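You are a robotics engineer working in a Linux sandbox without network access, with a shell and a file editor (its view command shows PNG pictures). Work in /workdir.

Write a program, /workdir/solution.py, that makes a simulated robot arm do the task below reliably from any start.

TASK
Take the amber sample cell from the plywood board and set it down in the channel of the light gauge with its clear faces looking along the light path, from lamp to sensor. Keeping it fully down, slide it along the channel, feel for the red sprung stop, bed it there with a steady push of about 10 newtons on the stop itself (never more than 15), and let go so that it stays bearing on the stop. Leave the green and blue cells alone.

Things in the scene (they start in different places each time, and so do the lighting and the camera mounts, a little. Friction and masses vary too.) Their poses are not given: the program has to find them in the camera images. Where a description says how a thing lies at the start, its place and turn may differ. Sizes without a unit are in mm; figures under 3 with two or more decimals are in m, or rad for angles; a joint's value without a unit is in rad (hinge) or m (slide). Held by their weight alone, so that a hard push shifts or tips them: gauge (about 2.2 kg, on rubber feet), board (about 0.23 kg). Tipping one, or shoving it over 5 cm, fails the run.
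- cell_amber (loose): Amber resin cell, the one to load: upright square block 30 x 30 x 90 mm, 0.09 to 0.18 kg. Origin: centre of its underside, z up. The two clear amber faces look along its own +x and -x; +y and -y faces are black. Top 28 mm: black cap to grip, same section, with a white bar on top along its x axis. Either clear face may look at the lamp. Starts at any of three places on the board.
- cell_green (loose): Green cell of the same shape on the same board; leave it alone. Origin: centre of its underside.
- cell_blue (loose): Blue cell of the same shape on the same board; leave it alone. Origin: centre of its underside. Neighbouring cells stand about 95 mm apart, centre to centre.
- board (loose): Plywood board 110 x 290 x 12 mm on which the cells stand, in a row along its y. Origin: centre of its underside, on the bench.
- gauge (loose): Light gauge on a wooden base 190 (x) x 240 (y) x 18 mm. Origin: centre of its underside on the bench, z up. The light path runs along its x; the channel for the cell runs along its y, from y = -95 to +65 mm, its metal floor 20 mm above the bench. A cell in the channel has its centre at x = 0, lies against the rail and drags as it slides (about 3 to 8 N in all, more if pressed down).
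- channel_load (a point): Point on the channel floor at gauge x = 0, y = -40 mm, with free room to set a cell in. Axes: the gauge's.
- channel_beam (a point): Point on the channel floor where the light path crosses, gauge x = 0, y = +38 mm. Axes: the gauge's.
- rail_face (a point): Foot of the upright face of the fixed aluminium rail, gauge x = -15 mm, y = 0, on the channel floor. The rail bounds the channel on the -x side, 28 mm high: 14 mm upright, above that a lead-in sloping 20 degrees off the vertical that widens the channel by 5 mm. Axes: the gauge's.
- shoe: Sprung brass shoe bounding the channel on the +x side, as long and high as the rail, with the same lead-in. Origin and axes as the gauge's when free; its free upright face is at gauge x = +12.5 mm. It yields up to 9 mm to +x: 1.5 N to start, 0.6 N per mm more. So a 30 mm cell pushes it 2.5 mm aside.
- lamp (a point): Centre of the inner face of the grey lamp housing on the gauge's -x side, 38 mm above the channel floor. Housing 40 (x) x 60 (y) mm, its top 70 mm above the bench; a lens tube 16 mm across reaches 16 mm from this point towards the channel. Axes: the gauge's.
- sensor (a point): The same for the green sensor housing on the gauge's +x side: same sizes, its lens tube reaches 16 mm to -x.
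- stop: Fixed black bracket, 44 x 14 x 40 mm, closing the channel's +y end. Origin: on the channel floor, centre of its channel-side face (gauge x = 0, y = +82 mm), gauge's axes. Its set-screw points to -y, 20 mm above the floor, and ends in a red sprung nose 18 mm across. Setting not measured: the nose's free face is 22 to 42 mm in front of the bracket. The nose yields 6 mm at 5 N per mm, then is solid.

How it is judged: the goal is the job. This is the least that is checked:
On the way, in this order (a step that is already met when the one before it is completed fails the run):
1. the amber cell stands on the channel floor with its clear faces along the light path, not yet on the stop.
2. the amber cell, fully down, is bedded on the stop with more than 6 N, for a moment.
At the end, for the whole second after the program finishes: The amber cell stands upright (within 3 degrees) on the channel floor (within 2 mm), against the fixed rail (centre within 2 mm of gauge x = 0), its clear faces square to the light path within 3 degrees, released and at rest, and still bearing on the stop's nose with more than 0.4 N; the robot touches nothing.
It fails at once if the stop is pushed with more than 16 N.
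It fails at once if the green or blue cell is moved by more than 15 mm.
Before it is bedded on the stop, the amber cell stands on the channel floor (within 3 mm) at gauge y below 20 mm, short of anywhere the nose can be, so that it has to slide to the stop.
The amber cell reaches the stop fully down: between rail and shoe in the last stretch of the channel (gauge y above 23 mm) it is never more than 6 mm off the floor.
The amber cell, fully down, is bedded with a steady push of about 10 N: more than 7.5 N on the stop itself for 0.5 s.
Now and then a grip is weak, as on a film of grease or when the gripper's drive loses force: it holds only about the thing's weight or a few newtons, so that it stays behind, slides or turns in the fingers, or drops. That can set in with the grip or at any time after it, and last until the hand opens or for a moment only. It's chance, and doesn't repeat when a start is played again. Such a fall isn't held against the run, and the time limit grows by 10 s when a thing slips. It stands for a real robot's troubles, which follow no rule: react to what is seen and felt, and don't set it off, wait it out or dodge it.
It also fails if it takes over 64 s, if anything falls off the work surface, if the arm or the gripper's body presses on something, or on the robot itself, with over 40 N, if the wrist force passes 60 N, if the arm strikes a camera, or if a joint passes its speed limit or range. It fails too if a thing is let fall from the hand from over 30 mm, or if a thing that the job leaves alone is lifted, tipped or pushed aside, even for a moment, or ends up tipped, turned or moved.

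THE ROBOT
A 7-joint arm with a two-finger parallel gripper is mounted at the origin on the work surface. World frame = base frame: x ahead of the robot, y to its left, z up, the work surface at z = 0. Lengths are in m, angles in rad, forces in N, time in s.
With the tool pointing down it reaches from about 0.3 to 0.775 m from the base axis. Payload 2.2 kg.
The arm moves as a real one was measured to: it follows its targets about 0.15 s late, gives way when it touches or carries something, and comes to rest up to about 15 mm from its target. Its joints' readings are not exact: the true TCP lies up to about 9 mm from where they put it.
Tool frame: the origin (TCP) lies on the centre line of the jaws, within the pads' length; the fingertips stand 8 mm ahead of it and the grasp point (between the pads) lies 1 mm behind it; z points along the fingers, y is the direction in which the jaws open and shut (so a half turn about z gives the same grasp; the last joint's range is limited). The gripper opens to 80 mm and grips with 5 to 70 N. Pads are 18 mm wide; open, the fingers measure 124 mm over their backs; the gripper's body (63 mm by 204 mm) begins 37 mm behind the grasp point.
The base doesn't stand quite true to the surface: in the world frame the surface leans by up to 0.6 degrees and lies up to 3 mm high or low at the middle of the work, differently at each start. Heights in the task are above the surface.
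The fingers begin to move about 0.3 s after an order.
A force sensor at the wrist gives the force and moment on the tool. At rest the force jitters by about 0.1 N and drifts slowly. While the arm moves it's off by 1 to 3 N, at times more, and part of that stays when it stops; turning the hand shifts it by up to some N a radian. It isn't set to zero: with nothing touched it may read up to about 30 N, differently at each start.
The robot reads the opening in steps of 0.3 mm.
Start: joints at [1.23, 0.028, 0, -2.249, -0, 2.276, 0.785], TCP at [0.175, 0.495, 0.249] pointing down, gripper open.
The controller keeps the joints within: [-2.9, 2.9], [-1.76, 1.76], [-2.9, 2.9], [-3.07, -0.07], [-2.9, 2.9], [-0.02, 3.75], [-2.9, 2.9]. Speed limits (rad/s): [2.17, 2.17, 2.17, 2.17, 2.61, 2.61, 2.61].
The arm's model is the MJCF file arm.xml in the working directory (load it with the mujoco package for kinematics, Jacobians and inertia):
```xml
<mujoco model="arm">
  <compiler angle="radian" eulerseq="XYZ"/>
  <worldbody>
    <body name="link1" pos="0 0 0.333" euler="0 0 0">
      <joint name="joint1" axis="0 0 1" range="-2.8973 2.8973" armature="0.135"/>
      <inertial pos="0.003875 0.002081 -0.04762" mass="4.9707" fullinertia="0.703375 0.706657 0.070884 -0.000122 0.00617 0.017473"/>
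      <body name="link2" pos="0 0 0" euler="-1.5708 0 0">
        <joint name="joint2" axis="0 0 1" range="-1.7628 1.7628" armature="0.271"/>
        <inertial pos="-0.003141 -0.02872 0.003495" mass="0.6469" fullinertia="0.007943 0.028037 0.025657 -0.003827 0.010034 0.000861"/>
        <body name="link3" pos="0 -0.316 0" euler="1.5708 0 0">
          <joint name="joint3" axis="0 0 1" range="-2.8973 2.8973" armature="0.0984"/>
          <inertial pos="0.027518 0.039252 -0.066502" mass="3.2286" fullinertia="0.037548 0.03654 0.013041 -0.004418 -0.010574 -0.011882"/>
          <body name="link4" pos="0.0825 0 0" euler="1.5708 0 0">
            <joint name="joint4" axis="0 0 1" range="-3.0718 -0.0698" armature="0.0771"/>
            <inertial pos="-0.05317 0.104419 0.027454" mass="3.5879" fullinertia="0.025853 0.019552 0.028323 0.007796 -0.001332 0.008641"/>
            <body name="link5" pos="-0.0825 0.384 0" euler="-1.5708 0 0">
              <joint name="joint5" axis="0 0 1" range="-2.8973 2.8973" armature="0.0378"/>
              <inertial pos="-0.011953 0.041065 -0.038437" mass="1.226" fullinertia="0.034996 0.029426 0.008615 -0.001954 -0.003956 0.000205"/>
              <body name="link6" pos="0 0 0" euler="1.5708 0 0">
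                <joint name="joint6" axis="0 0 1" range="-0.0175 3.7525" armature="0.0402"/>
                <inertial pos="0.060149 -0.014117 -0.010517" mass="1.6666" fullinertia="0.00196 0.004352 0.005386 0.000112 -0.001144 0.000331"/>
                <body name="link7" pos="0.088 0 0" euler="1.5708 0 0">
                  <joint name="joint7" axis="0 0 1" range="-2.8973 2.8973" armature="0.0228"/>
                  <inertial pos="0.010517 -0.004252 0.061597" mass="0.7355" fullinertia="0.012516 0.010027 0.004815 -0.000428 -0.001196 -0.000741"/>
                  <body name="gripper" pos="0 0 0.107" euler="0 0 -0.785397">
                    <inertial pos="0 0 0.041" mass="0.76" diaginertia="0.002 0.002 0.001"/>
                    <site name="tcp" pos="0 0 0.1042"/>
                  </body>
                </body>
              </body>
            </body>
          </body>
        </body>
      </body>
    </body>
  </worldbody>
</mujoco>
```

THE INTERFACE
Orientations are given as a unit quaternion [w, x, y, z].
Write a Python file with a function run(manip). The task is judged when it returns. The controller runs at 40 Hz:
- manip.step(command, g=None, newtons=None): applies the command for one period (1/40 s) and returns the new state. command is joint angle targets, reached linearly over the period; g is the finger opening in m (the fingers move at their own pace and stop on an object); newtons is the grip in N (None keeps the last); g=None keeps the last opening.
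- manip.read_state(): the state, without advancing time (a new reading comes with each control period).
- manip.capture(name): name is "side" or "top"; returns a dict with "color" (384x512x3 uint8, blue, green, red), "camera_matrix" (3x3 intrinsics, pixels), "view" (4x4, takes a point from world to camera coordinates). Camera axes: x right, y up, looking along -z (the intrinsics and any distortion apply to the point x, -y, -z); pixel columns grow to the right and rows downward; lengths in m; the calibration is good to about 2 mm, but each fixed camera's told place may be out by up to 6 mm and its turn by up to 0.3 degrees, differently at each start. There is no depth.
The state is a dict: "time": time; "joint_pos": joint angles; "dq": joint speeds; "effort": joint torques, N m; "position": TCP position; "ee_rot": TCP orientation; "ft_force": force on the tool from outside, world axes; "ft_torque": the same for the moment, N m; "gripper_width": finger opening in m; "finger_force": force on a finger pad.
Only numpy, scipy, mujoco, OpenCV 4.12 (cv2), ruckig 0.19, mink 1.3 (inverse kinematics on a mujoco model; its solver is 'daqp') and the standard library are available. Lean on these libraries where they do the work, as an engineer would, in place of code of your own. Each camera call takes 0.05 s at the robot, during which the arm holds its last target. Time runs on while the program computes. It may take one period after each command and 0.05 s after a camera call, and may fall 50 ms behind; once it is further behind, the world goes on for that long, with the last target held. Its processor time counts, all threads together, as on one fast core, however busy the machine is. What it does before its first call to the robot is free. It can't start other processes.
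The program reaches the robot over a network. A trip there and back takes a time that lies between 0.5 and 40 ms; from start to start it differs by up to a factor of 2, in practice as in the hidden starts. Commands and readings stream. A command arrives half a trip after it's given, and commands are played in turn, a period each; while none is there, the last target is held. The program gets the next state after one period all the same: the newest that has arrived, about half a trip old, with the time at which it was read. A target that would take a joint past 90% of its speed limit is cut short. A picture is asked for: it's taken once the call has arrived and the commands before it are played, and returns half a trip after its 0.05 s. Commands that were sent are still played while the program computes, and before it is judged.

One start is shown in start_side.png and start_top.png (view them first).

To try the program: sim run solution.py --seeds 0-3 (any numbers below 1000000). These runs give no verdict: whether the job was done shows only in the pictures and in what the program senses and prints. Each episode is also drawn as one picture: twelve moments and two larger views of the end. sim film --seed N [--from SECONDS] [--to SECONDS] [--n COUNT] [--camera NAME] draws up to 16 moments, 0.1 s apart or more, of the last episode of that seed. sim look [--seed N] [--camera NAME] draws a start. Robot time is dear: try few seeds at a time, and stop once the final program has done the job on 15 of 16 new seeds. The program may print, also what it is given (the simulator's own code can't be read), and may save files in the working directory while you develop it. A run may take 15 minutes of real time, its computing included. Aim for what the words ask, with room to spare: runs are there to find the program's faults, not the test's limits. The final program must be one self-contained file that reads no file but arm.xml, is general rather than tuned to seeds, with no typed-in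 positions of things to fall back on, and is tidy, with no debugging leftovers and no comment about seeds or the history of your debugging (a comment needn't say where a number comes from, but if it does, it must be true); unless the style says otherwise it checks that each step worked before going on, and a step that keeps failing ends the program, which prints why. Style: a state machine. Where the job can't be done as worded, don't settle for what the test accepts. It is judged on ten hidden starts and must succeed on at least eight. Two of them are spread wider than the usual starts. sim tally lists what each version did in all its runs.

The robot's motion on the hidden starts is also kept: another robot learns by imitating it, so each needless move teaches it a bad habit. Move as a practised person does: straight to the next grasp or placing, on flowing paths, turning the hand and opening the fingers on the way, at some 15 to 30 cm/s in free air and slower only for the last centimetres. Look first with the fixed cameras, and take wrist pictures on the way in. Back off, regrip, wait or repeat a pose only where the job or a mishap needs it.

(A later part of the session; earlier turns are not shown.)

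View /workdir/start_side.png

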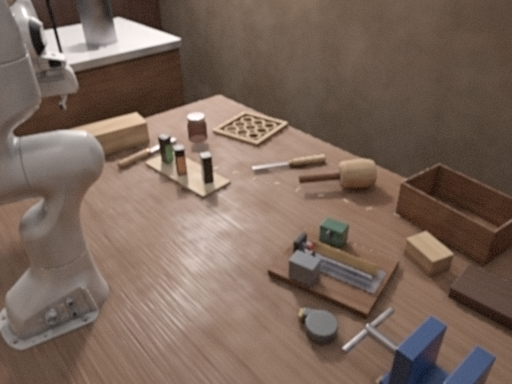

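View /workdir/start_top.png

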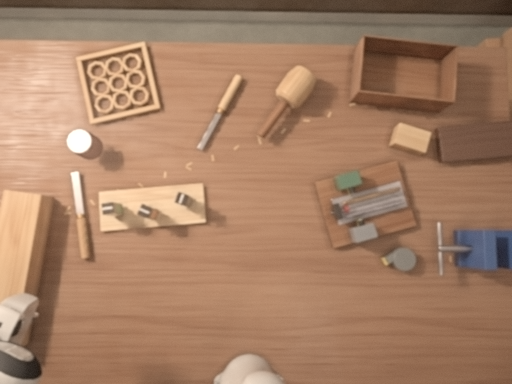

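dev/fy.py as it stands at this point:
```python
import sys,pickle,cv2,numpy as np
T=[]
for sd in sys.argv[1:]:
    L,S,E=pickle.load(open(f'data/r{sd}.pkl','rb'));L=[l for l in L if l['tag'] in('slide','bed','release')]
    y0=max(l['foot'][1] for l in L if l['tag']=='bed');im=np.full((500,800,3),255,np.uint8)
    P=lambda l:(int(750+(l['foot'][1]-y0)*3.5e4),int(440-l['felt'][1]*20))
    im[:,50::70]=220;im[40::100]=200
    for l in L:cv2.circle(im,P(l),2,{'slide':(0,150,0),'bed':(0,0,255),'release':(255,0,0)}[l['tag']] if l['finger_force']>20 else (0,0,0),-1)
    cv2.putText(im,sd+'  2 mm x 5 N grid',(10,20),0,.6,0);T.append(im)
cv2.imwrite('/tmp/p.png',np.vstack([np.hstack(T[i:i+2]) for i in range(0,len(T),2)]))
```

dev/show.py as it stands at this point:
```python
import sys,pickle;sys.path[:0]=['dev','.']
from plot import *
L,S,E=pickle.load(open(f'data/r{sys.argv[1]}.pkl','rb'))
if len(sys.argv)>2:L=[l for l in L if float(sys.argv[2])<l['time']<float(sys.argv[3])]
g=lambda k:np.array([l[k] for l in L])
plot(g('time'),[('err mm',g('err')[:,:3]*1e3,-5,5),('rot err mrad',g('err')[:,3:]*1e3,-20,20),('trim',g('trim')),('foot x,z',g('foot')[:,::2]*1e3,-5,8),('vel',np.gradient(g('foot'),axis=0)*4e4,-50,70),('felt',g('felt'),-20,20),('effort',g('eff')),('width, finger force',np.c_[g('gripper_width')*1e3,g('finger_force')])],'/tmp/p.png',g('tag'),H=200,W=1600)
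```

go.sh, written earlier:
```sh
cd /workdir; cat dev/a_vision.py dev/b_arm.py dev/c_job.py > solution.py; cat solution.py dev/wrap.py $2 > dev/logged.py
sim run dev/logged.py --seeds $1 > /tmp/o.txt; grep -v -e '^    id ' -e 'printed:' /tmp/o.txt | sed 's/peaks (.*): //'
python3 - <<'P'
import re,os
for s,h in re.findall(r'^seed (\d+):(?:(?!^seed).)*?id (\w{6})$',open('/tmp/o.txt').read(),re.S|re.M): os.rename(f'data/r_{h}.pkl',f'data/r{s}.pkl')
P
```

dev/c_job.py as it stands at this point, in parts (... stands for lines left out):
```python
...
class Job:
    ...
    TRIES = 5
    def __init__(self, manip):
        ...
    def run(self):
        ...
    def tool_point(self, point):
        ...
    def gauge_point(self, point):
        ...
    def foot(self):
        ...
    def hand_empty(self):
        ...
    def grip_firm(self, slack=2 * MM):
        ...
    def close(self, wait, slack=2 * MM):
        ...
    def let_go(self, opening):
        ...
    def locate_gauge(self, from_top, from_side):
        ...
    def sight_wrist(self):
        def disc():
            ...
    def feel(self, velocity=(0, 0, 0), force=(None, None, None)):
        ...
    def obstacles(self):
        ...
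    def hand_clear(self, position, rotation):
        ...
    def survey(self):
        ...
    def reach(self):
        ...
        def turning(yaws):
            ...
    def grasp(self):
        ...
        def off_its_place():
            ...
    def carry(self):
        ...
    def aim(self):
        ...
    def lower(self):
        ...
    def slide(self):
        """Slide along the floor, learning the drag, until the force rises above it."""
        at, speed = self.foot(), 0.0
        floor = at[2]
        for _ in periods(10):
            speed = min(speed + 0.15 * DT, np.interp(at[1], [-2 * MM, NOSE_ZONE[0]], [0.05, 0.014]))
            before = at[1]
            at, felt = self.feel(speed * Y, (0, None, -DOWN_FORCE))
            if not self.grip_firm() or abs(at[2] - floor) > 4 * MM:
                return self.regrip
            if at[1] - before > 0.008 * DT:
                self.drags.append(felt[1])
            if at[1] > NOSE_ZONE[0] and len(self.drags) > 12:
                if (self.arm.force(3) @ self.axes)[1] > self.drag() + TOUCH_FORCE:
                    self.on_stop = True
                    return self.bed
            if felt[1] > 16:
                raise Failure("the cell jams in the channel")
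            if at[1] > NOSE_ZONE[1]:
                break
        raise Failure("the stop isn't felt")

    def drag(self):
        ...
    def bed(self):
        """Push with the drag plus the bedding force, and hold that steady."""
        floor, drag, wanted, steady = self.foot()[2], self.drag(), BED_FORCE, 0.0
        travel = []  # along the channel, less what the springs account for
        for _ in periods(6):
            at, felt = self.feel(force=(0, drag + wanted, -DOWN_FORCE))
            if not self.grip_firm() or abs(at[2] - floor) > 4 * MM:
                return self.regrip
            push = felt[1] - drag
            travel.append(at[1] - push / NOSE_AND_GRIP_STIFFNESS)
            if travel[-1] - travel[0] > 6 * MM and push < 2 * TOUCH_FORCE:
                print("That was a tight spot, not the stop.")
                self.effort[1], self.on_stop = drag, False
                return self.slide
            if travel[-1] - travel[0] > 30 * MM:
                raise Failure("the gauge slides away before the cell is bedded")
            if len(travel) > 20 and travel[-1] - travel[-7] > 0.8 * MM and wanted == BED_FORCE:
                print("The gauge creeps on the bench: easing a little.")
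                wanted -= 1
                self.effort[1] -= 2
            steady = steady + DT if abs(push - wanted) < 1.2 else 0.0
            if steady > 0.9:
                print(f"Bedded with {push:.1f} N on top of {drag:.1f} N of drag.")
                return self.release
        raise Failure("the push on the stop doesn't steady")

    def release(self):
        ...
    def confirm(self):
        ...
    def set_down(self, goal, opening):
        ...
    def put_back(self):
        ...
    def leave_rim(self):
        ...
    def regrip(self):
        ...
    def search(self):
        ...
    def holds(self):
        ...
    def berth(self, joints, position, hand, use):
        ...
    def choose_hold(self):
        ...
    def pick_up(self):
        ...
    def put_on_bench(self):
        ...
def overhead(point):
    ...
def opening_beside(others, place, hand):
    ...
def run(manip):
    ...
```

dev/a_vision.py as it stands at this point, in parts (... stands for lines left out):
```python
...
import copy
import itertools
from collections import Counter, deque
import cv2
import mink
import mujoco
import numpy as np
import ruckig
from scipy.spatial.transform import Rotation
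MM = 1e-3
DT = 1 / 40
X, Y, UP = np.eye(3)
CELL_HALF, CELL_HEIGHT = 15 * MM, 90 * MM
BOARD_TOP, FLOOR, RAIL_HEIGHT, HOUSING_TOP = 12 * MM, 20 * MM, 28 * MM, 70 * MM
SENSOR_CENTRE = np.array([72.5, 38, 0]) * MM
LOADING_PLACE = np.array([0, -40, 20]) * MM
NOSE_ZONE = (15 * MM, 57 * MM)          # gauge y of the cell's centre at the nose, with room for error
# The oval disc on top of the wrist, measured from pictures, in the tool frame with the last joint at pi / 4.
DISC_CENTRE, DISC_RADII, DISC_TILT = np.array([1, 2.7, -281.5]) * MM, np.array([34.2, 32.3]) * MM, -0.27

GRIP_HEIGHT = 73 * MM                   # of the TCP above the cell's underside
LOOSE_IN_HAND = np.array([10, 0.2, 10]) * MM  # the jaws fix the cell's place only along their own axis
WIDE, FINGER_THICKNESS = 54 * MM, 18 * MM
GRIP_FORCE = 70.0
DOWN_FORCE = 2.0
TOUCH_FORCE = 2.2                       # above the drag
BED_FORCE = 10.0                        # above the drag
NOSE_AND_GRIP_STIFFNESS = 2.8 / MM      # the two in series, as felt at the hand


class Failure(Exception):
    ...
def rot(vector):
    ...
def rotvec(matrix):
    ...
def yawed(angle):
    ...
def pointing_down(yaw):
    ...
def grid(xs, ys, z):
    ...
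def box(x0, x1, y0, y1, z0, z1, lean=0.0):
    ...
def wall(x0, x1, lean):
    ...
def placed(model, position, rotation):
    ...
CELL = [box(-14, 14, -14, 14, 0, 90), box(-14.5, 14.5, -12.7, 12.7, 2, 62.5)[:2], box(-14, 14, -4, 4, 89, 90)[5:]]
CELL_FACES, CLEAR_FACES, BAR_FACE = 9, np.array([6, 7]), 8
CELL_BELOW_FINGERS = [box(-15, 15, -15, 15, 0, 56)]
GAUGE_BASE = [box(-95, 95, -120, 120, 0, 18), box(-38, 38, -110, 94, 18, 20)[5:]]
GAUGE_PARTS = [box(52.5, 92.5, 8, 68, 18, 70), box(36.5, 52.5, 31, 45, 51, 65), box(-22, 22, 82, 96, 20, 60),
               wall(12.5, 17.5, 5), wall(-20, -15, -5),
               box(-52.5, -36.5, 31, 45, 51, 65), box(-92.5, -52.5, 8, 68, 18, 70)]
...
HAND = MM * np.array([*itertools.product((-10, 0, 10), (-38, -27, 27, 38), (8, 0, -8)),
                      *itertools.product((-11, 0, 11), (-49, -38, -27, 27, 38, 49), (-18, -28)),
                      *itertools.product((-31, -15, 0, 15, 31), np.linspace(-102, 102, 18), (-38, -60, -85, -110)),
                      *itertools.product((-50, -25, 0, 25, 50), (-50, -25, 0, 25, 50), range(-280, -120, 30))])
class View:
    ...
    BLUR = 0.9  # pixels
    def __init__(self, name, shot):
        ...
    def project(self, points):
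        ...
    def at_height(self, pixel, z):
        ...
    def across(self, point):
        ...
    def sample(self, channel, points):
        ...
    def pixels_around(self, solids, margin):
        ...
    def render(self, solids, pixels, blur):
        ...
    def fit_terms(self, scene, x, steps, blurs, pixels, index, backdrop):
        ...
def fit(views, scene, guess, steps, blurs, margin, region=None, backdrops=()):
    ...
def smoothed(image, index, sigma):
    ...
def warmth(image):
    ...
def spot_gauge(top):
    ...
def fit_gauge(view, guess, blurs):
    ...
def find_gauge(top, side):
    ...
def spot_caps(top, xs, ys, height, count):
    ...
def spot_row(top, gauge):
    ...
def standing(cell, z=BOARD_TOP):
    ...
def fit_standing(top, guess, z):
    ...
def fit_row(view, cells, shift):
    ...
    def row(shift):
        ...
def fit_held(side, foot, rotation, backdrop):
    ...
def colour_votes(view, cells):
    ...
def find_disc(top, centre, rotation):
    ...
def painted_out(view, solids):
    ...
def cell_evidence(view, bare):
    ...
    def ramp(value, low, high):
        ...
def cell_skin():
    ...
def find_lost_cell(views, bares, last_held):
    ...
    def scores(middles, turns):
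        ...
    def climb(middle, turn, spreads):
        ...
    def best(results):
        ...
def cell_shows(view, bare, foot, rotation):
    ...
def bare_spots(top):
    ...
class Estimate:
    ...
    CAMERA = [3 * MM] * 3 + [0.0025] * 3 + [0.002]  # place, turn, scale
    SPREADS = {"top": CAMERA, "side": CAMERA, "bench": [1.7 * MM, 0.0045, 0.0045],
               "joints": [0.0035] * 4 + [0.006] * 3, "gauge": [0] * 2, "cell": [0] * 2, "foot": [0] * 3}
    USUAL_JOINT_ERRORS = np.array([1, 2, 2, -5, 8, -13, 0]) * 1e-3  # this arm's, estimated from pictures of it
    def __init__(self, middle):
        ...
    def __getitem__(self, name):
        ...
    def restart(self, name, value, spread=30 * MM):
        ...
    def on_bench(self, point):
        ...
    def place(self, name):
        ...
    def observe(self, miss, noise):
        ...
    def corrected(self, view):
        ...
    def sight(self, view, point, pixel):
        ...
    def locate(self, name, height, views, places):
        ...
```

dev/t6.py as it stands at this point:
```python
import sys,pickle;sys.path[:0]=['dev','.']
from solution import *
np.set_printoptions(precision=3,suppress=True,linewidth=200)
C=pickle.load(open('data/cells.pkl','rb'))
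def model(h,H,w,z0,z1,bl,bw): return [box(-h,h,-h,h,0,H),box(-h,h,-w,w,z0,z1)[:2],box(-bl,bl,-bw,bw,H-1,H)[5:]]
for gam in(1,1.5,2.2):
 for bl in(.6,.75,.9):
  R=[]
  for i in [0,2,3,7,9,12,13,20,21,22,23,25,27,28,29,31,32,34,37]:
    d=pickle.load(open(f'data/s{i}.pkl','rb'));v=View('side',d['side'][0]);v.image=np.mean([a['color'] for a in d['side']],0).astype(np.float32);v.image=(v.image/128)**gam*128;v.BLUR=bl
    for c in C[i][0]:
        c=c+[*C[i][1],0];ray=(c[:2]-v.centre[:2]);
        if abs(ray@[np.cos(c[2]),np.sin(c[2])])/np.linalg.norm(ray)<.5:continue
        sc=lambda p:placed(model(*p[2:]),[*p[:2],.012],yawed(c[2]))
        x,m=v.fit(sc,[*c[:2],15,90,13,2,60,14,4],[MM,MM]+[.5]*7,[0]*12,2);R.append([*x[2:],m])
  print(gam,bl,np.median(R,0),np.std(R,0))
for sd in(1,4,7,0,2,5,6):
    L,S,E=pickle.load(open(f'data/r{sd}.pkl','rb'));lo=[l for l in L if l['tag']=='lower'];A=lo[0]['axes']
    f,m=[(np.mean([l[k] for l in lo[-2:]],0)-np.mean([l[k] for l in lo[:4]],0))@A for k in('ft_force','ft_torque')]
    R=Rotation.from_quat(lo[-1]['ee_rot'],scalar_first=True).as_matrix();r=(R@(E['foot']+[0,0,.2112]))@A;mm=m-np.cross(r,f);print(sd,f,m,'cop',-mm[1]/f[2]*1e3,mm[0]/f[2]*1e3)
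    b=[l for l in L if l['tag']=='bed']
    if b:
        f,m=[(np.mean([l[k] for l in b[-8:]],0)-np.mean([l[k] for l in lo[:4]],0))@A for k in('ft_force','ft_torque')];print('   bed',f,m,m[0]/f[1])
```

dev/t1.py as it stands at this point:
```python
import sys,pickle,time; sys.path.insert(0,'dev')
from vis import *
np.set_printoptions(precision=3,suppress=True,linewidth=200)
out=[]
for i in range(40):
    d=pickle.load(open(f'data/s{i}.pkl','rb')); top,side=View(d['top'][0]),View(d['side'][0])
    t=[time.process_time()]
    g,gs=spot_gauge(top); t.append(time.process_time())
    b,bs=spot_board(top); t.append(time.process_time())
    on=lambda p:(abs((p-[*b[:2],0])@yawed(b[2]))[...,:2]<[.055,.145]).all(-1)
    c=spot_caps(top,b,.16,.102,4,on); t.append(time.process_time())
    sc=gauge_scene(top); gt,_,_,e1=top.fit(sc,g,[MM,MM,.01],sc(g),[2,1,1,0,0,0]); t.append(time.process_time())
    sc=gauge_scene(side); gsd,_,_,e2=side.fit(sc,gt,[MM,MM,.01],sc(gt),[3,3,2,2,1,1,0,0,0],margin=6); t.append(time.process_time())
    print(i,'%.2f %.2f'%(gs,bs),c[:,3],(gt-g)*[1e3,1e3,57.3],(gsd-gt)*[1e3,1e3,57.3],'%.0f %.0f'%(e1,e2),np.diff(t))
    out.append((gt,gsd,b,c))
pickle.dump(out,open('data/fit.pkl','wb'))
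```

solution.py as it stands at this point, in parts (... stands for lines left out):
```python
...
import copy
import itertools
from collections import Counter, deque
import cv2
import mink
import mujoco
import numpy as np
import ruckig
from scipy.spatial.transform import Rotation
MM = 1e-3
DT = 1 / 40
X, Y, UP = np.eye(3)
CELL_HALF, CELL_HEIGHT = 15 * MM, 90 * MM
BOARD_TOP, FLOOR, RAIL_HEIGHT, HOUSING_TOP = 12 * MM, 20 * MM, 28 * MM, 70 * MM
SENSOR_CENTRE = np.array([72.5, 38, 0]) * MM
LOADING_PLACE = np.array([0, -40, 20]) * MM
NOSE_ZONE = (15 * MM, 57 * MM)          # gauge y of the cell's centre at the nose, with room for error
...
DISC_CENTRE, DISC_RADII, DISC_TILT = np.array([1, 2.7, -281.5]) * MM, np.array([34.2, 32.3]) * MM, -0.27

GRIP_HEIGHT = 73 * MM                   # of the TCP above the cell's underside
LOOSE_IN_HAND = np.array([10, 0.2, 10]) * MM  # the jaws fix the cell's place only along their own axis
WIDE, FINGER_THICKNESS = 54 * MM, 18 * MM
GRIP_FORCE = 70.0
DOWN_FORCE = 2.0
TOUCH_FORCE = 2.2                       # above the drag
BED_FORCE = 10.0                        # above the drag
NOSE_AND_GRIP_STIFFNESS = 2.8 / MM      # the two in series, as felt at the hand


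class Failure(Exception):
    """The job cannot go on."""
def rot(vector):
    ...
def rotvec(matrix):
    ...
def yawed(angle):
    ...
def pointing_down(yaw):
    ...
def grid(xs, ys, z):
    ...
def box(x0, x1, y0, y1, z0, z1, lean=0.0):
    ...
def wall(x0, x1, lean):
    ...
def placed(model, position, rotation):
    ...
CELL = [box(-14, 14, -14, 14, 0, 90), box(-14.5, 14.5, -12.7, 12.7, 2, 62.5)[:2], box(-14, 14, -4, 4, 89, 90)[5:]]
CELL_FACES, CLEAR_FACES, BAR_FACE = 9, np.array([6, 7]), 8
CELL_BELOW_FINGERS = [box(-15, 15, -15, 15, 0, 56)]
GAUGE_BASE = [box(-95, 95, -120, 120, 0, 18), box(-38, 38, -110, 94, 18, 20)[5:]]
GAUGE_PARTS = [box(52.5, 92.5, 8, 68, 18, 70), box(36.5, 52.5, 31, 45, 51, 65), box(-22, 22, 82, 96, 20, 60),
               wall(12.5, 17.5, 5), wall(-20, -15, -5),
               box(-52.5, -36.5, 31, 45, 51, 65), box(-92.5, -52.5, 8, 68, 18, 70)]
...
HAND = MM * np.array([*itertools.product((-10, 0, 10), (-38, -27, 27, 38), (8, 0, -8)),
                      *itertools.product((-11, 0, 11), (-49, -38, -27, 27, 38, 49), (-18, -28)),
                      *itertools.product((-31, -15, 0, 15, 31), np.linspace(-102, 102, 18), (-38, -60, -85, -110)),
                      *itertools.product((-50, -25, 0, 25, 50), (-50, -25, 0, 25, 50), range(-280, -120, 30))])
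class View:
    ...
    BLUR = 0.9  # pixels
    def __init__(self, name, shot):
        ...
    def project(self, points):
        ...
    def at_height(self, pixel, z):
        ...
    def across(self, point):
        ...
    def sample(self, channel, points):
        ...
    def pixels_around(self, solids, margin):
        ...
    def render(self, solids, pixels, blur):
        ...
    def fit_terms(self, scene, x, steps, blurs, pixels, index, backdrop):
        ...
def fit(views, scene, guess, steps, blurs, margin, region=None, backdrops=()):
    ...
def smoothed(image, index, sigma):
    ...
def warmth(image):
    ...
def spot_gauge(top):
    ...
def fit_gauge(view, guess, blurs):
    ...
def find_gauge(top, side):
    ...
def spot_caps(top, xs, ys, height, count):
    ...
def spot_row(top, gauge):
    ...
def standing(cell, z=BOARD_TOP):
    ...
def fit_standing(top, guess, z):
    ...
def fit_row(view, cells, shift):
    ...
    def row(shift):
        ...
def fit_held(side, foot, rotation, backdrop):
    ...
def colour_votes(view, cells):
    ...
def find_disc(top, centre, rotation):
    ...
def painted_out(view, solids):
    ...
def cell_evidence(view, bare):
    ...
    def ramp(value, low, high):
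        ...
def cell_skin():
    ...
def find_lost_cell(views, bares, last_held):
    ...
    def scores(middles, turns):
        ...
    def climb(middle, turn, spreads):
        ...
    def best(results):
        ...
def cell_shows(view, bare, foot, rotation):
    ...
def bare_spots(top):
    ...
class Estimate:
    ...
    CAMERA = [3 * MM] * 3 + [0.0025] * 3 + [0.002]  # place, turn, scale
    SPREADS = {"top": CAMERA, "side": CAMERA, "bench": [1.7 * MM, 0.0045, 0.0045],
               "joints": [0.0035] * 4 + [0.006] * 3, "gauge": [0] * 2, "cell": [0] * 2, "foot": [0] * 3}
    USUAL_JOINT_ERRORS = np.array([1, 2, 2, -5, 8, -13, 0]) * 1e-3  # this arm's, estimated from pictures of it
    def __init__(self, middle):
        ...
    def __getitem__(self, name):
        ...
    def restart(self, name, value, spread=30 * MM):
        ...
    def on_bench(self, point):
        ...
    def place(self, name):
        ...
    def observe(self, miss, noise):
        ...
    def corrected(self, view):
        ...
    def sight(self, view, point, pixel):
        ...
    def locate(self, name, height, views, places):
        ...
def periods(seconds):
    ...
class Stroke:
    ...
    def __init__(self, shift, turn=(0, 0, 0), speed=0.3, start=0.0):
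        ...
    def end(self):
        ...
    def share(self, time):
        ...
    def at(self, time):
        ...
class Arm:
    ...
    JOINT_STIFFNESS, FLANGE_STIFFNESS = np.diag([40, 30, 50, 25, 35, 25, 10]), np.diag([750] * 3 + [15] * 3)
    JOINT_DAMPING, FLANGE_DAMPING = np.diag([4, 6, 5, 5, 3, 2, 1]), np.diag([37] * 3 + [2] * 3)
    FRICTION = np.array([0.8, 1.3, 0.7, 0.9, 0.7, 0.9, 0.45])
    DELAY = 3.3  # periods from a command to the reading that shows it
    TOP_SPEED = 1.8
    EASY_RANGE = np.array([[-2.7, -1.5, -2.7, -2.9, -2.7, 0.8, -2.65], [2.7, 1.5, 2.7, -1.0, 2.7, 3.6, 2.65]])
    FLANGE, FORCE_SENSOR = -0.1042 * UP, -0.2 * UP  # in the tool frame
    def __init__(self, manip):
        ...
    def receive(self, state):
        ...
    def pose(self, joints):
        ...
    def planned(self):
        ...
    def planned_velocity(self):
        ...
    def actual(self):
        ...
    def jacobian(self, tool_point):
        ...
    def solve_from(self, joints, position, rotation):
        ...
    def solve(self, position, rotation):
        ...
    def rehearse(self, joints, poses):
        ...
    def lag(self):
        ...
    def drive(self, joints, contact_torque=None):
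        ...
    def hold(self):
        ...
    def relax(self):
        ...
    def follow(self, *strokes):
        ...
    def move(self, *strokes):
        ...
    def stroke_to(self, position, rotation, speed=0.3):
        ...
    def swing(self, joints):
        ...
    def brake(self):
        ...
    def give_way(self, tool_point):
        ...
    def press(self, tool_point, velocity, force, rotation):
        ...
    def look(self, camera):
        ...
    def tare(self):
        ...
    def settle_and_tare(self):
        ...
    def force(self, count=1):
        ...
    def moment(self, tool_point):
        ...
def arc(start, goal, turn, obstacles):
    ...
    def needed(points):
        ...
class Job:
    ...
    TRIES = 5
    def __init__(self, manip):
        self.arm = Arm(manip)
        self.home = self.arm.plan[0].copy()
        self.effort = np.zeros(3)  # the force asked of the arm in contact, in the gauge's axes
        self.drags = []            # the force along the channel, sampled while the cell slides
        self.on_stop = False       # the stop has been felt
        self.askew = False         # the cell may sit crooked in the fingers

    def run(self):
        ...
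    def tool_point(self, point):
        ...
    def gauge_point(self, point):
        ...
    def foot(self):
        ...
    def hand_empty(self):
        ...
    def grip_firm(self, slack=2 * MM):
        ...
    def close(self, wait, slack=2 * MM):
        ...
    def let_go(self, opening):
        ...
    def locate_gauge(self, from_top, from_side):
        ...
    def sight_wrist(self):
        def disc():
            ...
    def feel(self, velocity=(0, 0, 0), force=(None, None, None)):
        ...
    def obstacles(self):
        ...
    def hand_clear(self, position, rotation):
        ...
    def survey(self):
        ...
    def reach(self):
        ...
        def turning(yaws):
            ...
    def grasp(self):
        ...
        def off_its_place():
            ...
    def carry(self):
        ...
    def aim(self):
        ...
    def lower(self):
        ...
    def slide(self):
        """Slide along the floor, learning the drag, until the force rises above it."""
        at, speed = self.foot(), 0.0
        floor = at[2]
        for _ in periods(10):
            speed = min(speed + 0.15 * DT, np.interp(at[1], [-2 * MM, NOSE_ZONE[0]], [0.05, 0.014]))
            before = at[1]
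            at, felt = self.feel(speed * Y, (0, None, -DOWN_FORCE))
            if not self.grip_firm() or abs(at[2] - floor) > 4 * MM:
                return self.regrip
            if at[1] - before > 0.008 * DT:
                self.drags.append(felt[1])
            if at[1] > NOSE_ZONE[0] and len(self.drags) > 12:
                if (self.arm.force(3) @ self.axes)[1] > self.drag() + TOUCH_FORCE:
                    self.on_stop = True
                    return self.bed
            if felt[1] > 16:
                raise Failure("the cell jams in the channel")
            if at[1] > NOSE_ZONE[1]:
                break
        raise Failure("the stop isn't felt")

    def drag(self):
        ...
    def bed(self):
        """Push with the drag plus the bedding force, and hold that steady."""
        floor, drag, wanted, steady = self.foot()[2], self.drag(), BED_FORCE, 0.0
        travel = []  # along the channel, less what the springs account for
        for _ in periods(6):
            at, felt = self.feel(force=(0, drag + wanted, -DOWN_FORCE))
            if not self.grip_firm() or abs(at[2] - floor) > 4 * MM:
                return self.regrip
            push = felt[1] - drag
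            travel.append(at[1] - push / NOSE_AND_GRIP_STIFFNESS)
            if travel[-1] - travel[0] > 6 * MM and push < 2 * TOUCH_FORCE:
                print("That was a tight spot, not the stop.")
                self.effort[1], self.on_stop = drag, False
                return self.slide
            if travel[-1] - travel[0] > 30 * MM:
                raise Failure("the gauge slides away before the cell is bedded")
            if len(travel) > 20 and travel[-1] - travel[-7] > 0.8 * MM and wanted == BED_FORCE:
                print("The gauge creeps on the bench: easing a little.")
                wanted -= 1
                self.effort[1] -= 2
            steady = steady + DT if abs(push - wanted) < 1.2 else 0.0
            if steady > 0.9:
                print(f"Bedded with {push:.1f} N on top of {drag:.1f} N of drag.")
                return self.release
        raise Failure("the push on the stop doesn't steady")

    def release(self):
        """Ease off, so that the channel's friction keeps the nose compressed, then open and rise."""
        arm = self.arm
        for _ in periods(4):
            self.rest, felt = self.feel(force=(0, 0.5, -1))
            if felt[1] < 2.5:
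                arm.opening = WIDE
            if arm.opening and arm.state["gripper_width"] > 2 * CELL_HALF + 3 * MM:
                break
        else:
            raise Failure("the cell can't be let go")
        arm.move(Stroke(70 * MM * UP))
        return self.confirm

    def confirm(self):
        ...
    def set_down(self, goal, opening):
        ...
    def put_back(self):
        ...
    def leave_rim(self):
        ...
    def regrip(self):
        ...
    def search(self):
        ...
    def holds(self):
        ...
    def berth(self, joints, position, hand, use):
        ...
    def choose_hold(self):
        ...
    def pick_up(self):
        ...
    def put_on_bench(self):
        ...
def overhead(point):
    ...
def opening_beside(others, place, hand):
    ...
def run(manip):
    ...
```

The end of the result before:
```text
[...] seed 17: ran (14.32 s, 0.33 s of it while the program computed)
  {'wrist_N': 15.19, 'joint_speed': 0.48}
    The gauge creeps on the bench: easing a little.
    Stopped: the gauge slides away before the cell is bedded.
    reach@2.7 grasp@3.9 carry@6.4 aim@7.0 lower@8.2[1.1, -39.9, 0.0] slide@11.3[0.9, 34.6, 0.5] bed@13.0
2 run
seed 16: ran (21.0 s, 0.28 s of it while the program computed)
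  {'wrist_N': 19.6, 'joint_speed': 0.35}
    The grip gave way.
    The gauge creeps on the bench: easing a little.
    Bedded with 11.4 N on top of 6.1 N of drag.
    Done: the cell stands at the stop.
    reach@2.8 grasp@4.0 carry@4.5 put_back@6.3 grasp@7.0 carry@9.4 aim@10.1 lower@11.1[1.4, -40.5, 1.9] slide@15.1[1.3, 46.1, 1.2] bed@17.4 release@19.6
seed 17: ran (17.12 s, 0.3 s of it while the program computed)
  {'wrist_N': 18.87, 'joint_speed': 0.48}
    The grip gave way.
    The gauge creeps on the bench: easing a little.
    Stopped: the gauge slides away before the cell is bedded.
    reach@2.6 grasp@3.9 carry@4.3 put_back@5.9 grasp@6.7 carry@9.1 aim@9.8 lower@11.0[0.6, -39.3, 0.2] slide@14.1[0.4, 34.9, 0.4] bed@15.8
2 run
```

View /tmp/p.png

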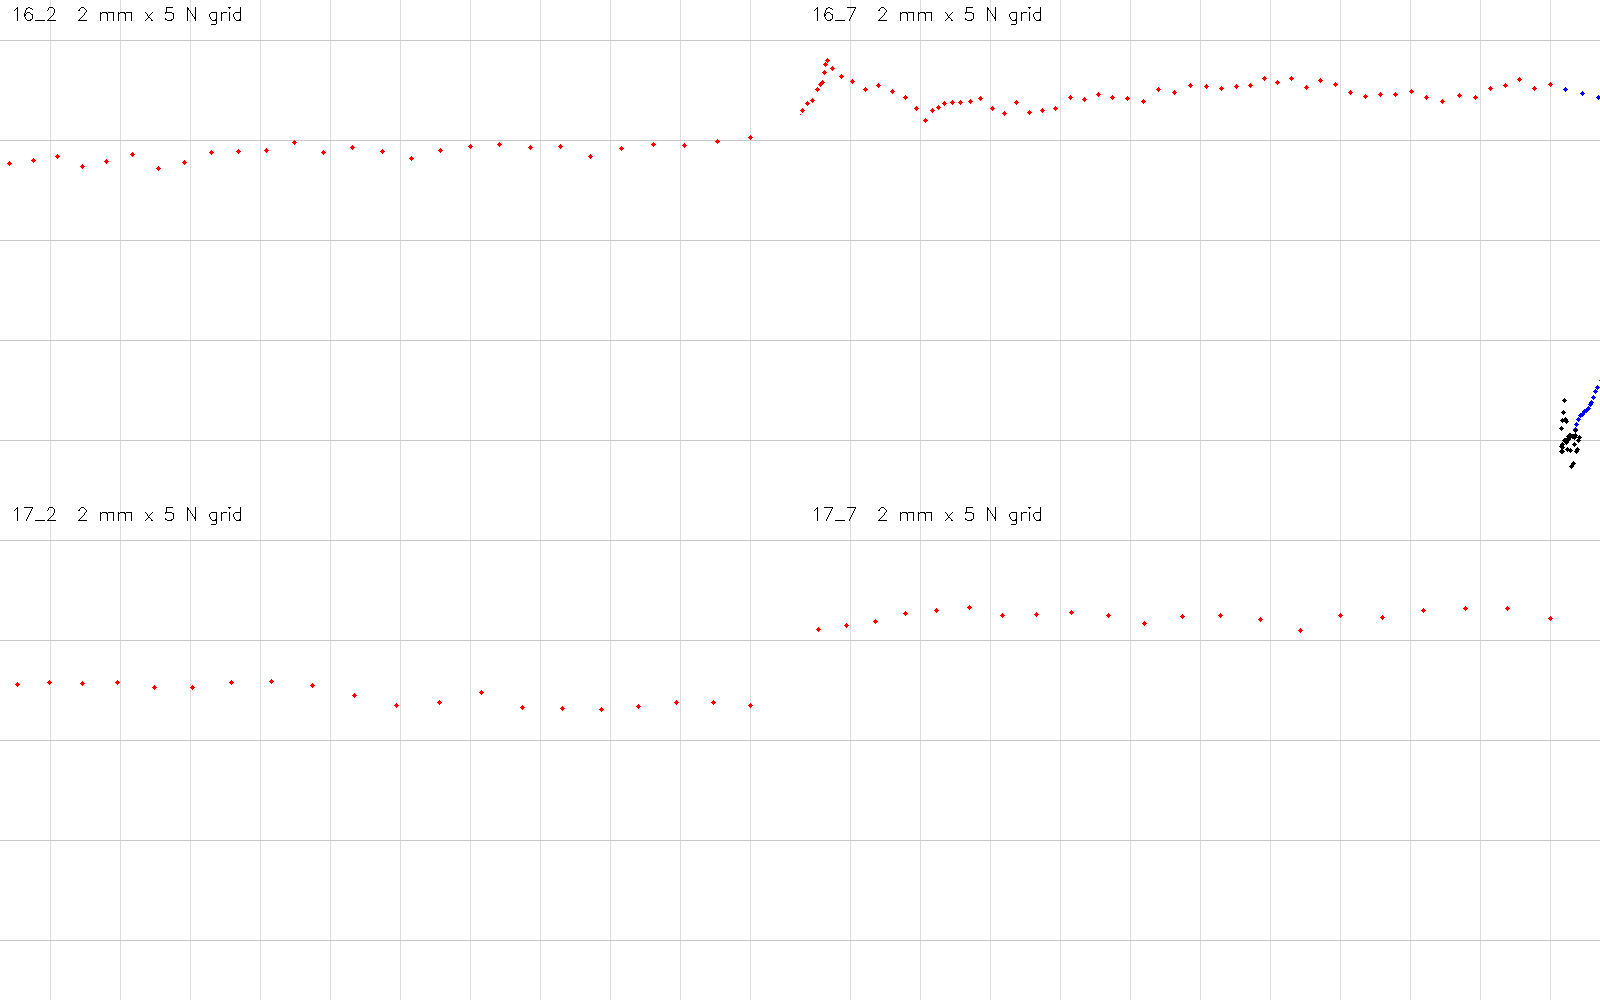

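```bash
cd /workdir; python3 - <<'E'
def sub(s,a,b):
    assert a in s,a
    return s.replace(a,b)
s=open('dev/c_job.py').read()
s=sub(s,'''            if len(travel) > 20 and travel[-1] - travel[-7] > 0.8 * MM and wanted == BED_FORCE:
                print("The gauge creeps on the bench: easing a little.")
                wanted -= 1
                self.effort[1] -= 2
''','''            creeping = len(travel) > 20 and travel[-1] - travel[-7] > 0.8 * MM
            if creeping and push > 0.85 * BED_FORCE and wanted == BED_FORCE:
                print("The gauge creeps on the bench: easing a little, while friction keeps the nose compressed.")
                wanted = push - 1.5
                self.effort[1] -= 3
''')
s=sub(s,"if felt[1] > 16:","if felt[1] > 18:")
open('dev/c_job.py','w').write(s)
s=open('dev/a_vision.py').read()
s=sub(s,"DOWN_FORCE = 2.0","DOWN_FORCE = 8.0                        # keeps the cell down, and adds more to the gauge's footing than to the drag")
open('dev/a_vision.py','w').write(s)
E
bash dev/go.sh 16-17 | grep -v drawn;  bash dev/go.sh 33-34 dev/f_weak.py | grep -v drawn; bash dev/go.sh 0-1 | grep -v drawn; sed -i 's/3.5e4/7e4/; s/2 mm x/1 mm x/' dev/fy.py; python3 dev/fy.py 16 17 33 34 0 1; cp /tmp/p.png /tmp/z.png; python3 dev/show.py 0
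```

View /tmp/z.png

View /tmp/p.png

```text
seed 16: ran (17.25 s, 0.28 s of it while the program computed)
  {'wrist_N': 18.91, 'joint_speed': 0.35}
    Bedded with 10.3 N on top of 7.4 N of drag.
    Done: the cell stands at the stop.
    reach@2.8 grasp@4.0 carry@6.5 aim@7.2 lower@8.2[0.7, -40.7, 2.5] slide@12.2[0.8, 45.7, 1.8] bed@13.7 release@15.8
seed 17: ran (16.47 s, 0.29 s of it while the program computed)
  {'wrist_N': 18.28, 'joint_speed': 0.48}
    Bedded with 10.4 N on top of 6.9 N of drag.
    Done: the cell stands at the stop.
    reach@2.6 grasp@3.9 carry@6.3 aim@7.0 lower@8.2[1.0, -39.8, 0.0] slide@11.3[0.7, 34.7, 0.2] bed@12.9 release@15.1
2 run
seed 33: ran (18.86 s, 0.3 s of it while the program computed)
  {'wrist_N': 21.66, 'joint_speed': 0.35}
    fault bed 12 999
    Taking a fresh grip in the channel.
    Bedded with 10.3 N on top of 9.7 N of drag.
    Done: the cell stands at the stop.
    reach@2.8 grasp@4.0 carry@5.9 aim@6.6 lower@7.6[1.1, -40.1, 1.5] slide@10.9[0.3, 33.4, 1.0] bed@11.2 regrip@12.9 lower@13.4[-0.2, 34.4, -0.6] bed@15.3 release@17.4
seed 34: ran (20.06 s, 0.32 s of it while the program computed)
  {'wrist_N': 21.08, 'joint_speed': 0.4}
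    fault bed 35 8
    Taking a fresh grip in the channel.
    Bedded with 10.1 N on top of 8.1 N of drag.
    Done: the cell stands at the stop.
    reach@2.3 grasp@3.5 carry@6.2 aim@6.9 lower@7.8[-1.9, -39.2, 2.9] slide@11.0[-2.8, 35.6, 2.8] bed@11.9 regrip@13.7 lower@14.3[0.5, 37.1, -1.4] bed@16.5 release@18.6
2 run
seed 0: ran (16.51 s, 0.33 s of it while the program computed)
  {'wrist_N': 20.65, 'joint_speed': 0.28}
    Bedded with 10.1 N on top of 9.6 N of drag.
    Done: the cell stands at the stop.
    reach@2.8 grasp@4.1 carry@6.6 aim@7.3 lower@8.4[2.4, -40.0, -0.7] slide@11.4[2.2, 31.6, -0.4] bed@13.0 release@15.1
seed 1: ran (17.81 s, 0.28 s of it while the program computed)
  {'wrist_N': 22.66, 'joint_speed': 0.48}
    Bedded with 10.3 N on top of 10.4 N of drag.
    Done: the cell stands at the stop.
    reach@2.8 grasp@4.1 carry@6.5 aim@7.1 lower@8.2[0.3, -40.6, 0.4] slide@12.0[-0.0, 41.5, 0.3] bed@14.2 release@16.4
2 run
```

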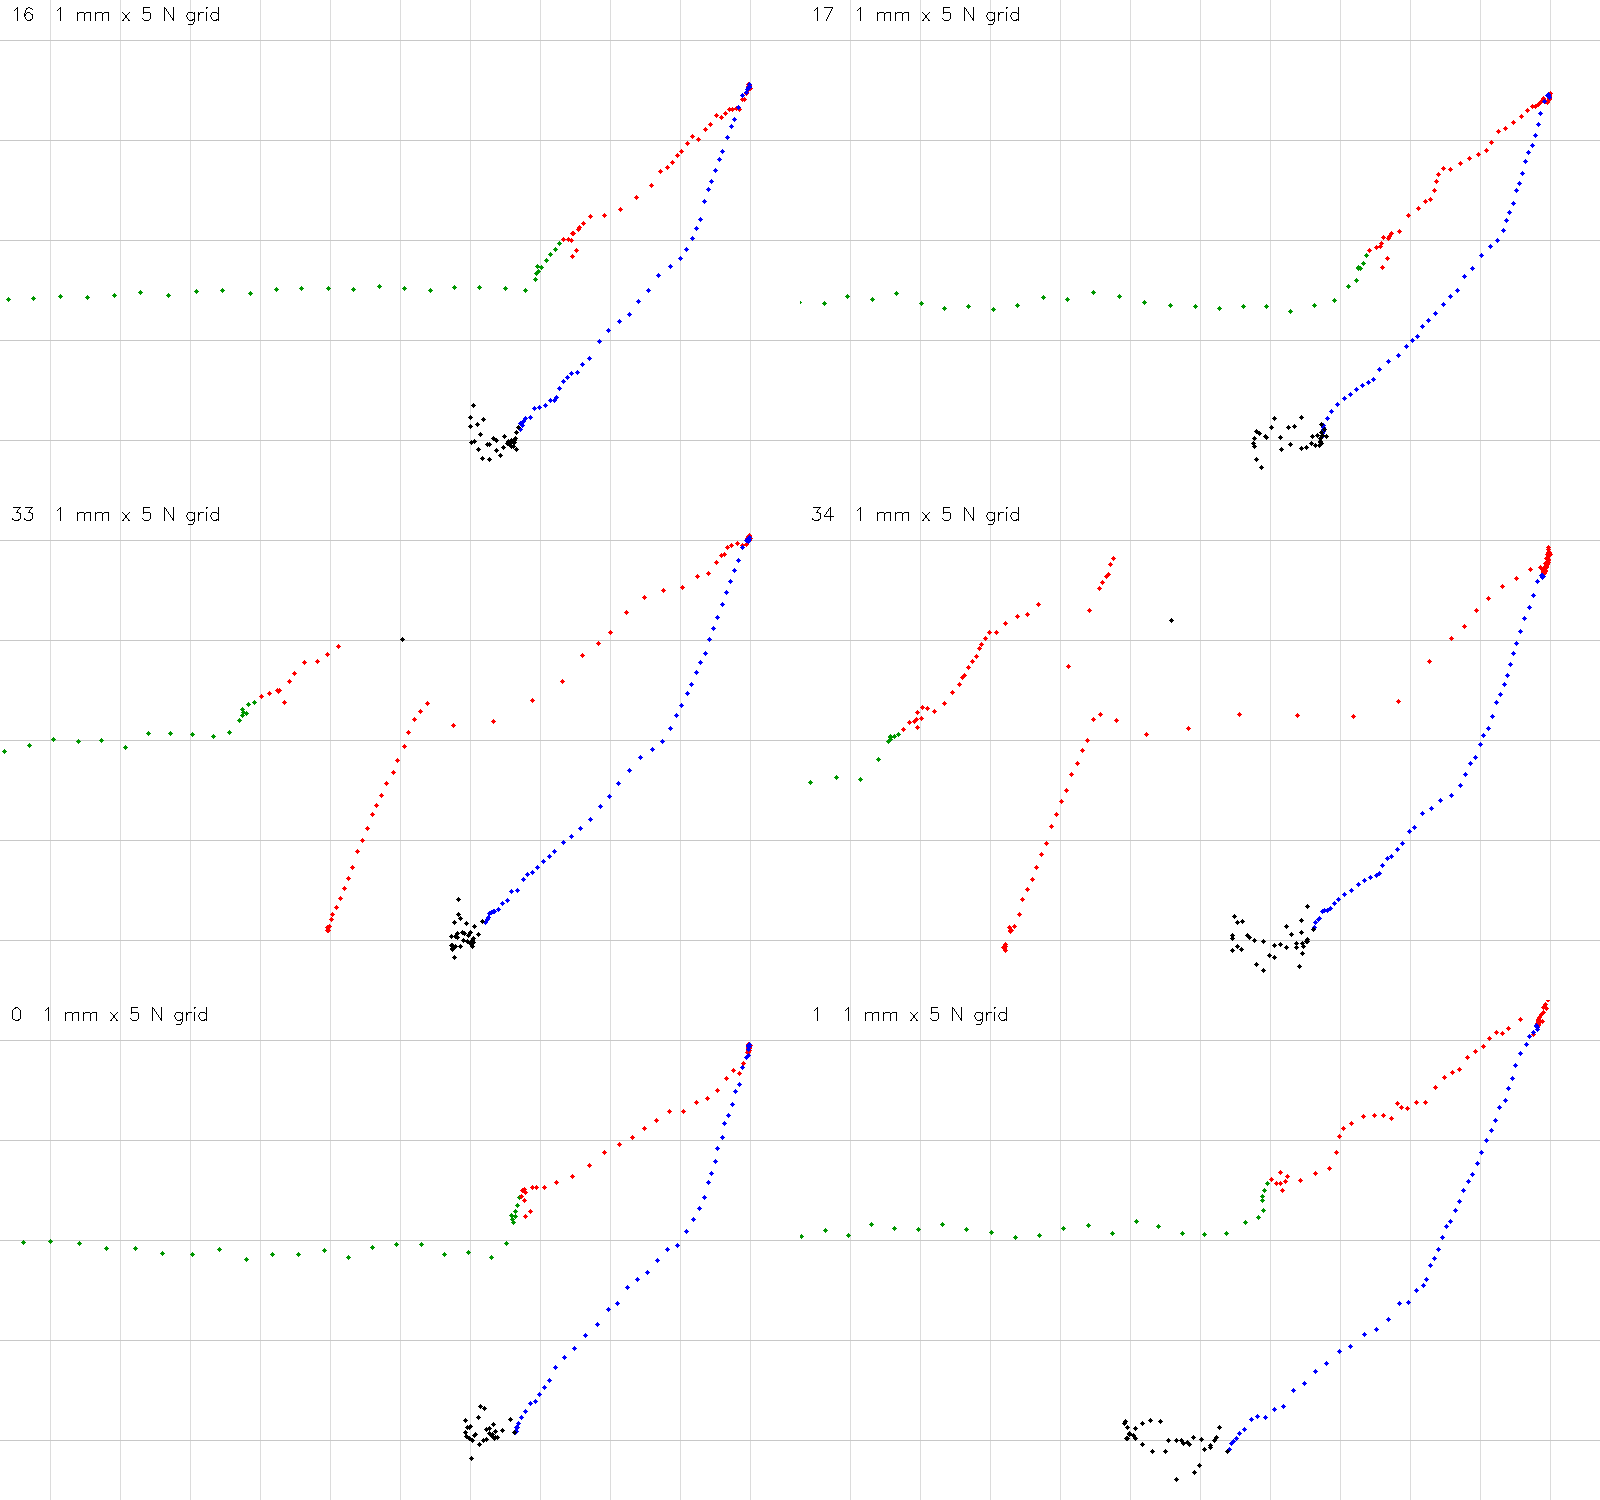

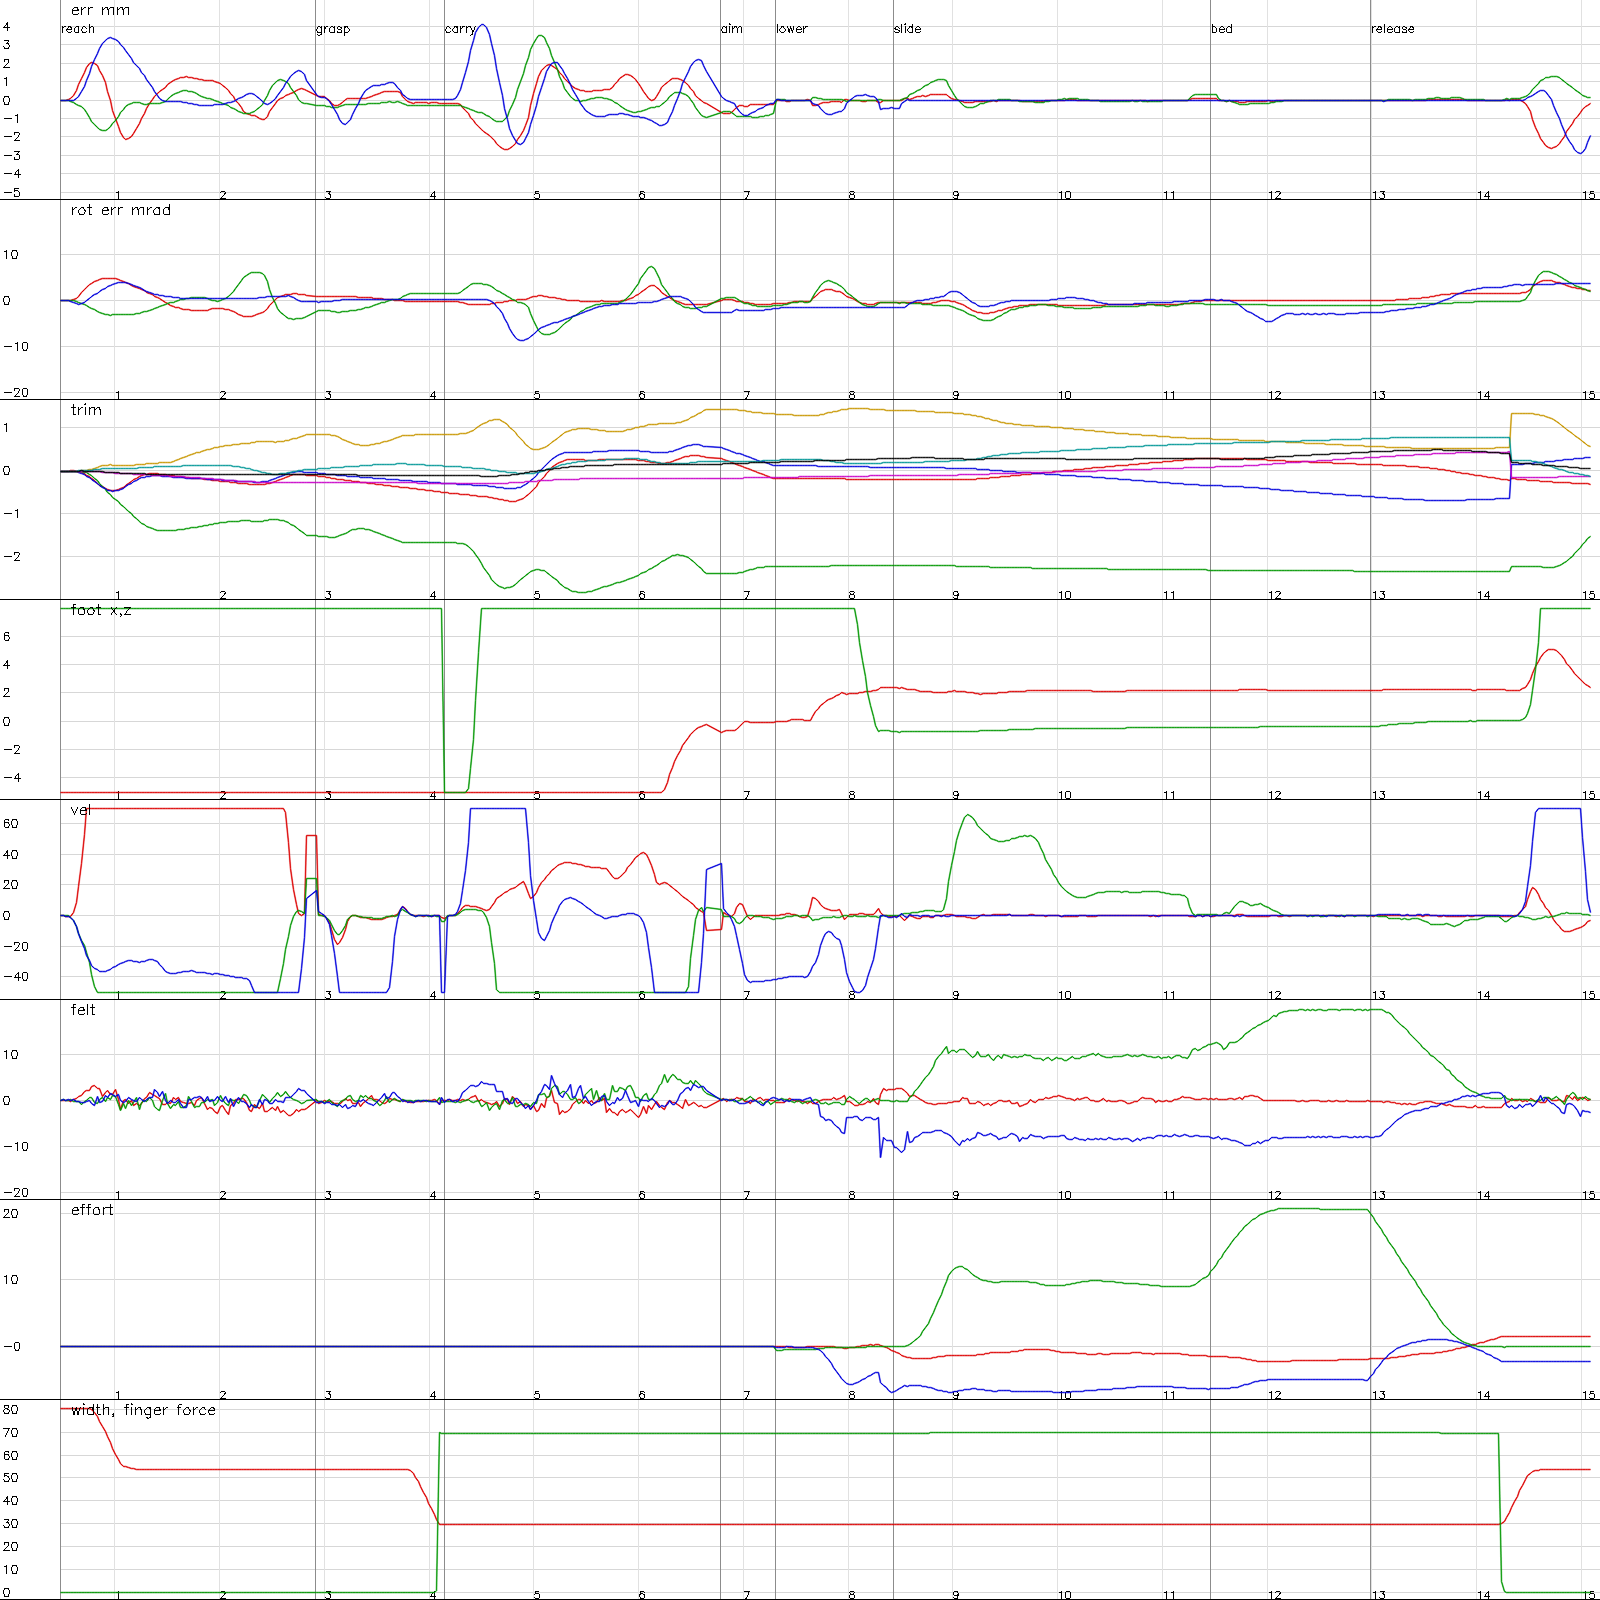

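```bash
cd /workdir; python3 - <<'E'
def sub(s,a,b):
    assert a in s,a
    return s.replace(a,b)
s=open('dev/c_job.py').read()
s=sub(s,"self.foot()[2], self.drag(), BED_FORCE, 0.0","self.foot()[2], CRAWL_FRICTION * self.drag(), BED_FORCE, 0.0")
s=sub(s,"        floor = at[2]\n","        floor, self.effort[1] = at[2], LEAST_DRAG\n")
s=sub(s,"self.effort[1], self.on_stop = drag, False","self.on_stop = False")
s=sub(s,"force=(0, 0.5, -1)","force=(0, 0.5, -1.5)")
open('dev/c_job.py','w').write(s)
s=open('dev/a_vision.py').read()
s=sub(s,"DOWN_FORCE = 8.0 ","DOWN_FORCE = 6.0 ")
s=sub(s,"TOUCH_FORCE =","LEAST_DRAG = 3.0\nCRAWL_FRICTION = 1.08                   # the drag at a crawl, over the drag in steady sliding\nTOUCH_FORCE =")
open('dev/a_vision.py','w').write(s)
E
cat dev/a_vision.py dev/b_arm.py dev/c_job.py > solution.py
sed -n '1,/def capture/p' dev/replay.py > dev/t11.py; cat >> dev/t11.py <<'E'
T='gab gba bag abg bag agb bga gba bag bga agb gba abg bga agb bga bag gba bag bag bga agb gba agb agb agb bga agb gab bga bga agb gab bag gab agb bag bga bga bag'.split()
C=pickle.load(open('data/cells.pkl','rb'));G=pickle.load(open('data/fit.pkl','rb'));rng=np.random.default_rng(0)
for name,f in dict(plain=lambda a:a,dark=lambda a:a*.6+rng.normal(0,2,a.shape),bright=lambda a:a*1.25,warm=lambda a:a*[.9,1,1.08],cool=lambda a:a*[1.1,1,.92],haze=lambda a:a*.8+35).items():
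    bad=[];errs=[]
    for i in range(40):
        d=pickle.load(open(f'data/s{i}.pkl','rb'));S=[(n,dict(d[n][1],color=f(d[n][1]['color'].astype(float)).clip(0,255).astype(np.uint8)),d['state']) for n in('top','side')];j=Job(F(S))
        try:j.survey()
        except Failure as x:bad.append((i,str(x)));continue
        c=C[i][0][T[i].index('a')];e=np.linalg.norm(j.estimate['cell']-c[:2]);eg=np.linalg.norm(j.estimate['gauge']-G[i][0][:2])
        if e>.015 or eg>.015:bad.append((i,round(e,3),round(eg,3)))
        else:errs.append([(j.cell_yaw-c[2]+np.pi/2)%np.pi-np.pi/2,j.gauge_yaw-G[i][0][2]])
    print(name,bad,np.degrees(abs(np.array(errs)).max(0)))
E
OMP_NUM_THREADS=1 OPENBLAS_NUM_THREADS=1 python3 dev/t11.py
```

```text
plain [] [2.2 0.4]
dark [] [2.5 0.4]
bright [] [2.5 0.4]
warm [(3, np.float64(0.103), np.float64(0.003)), (10, np.float64(0.188), np.float64(0.002))] [2.3 0.4]
cool [(3, np.float64(0.156), np.float64(0.004)), (10, np.float64(0.221), np.float64(0.003)), (33, np.float64(0.083), np.float64(0.002)), (38, np.float64(0.181), np.float64(0.002))] [2.6 0.4]
haze [] [2.6 0.4]
```

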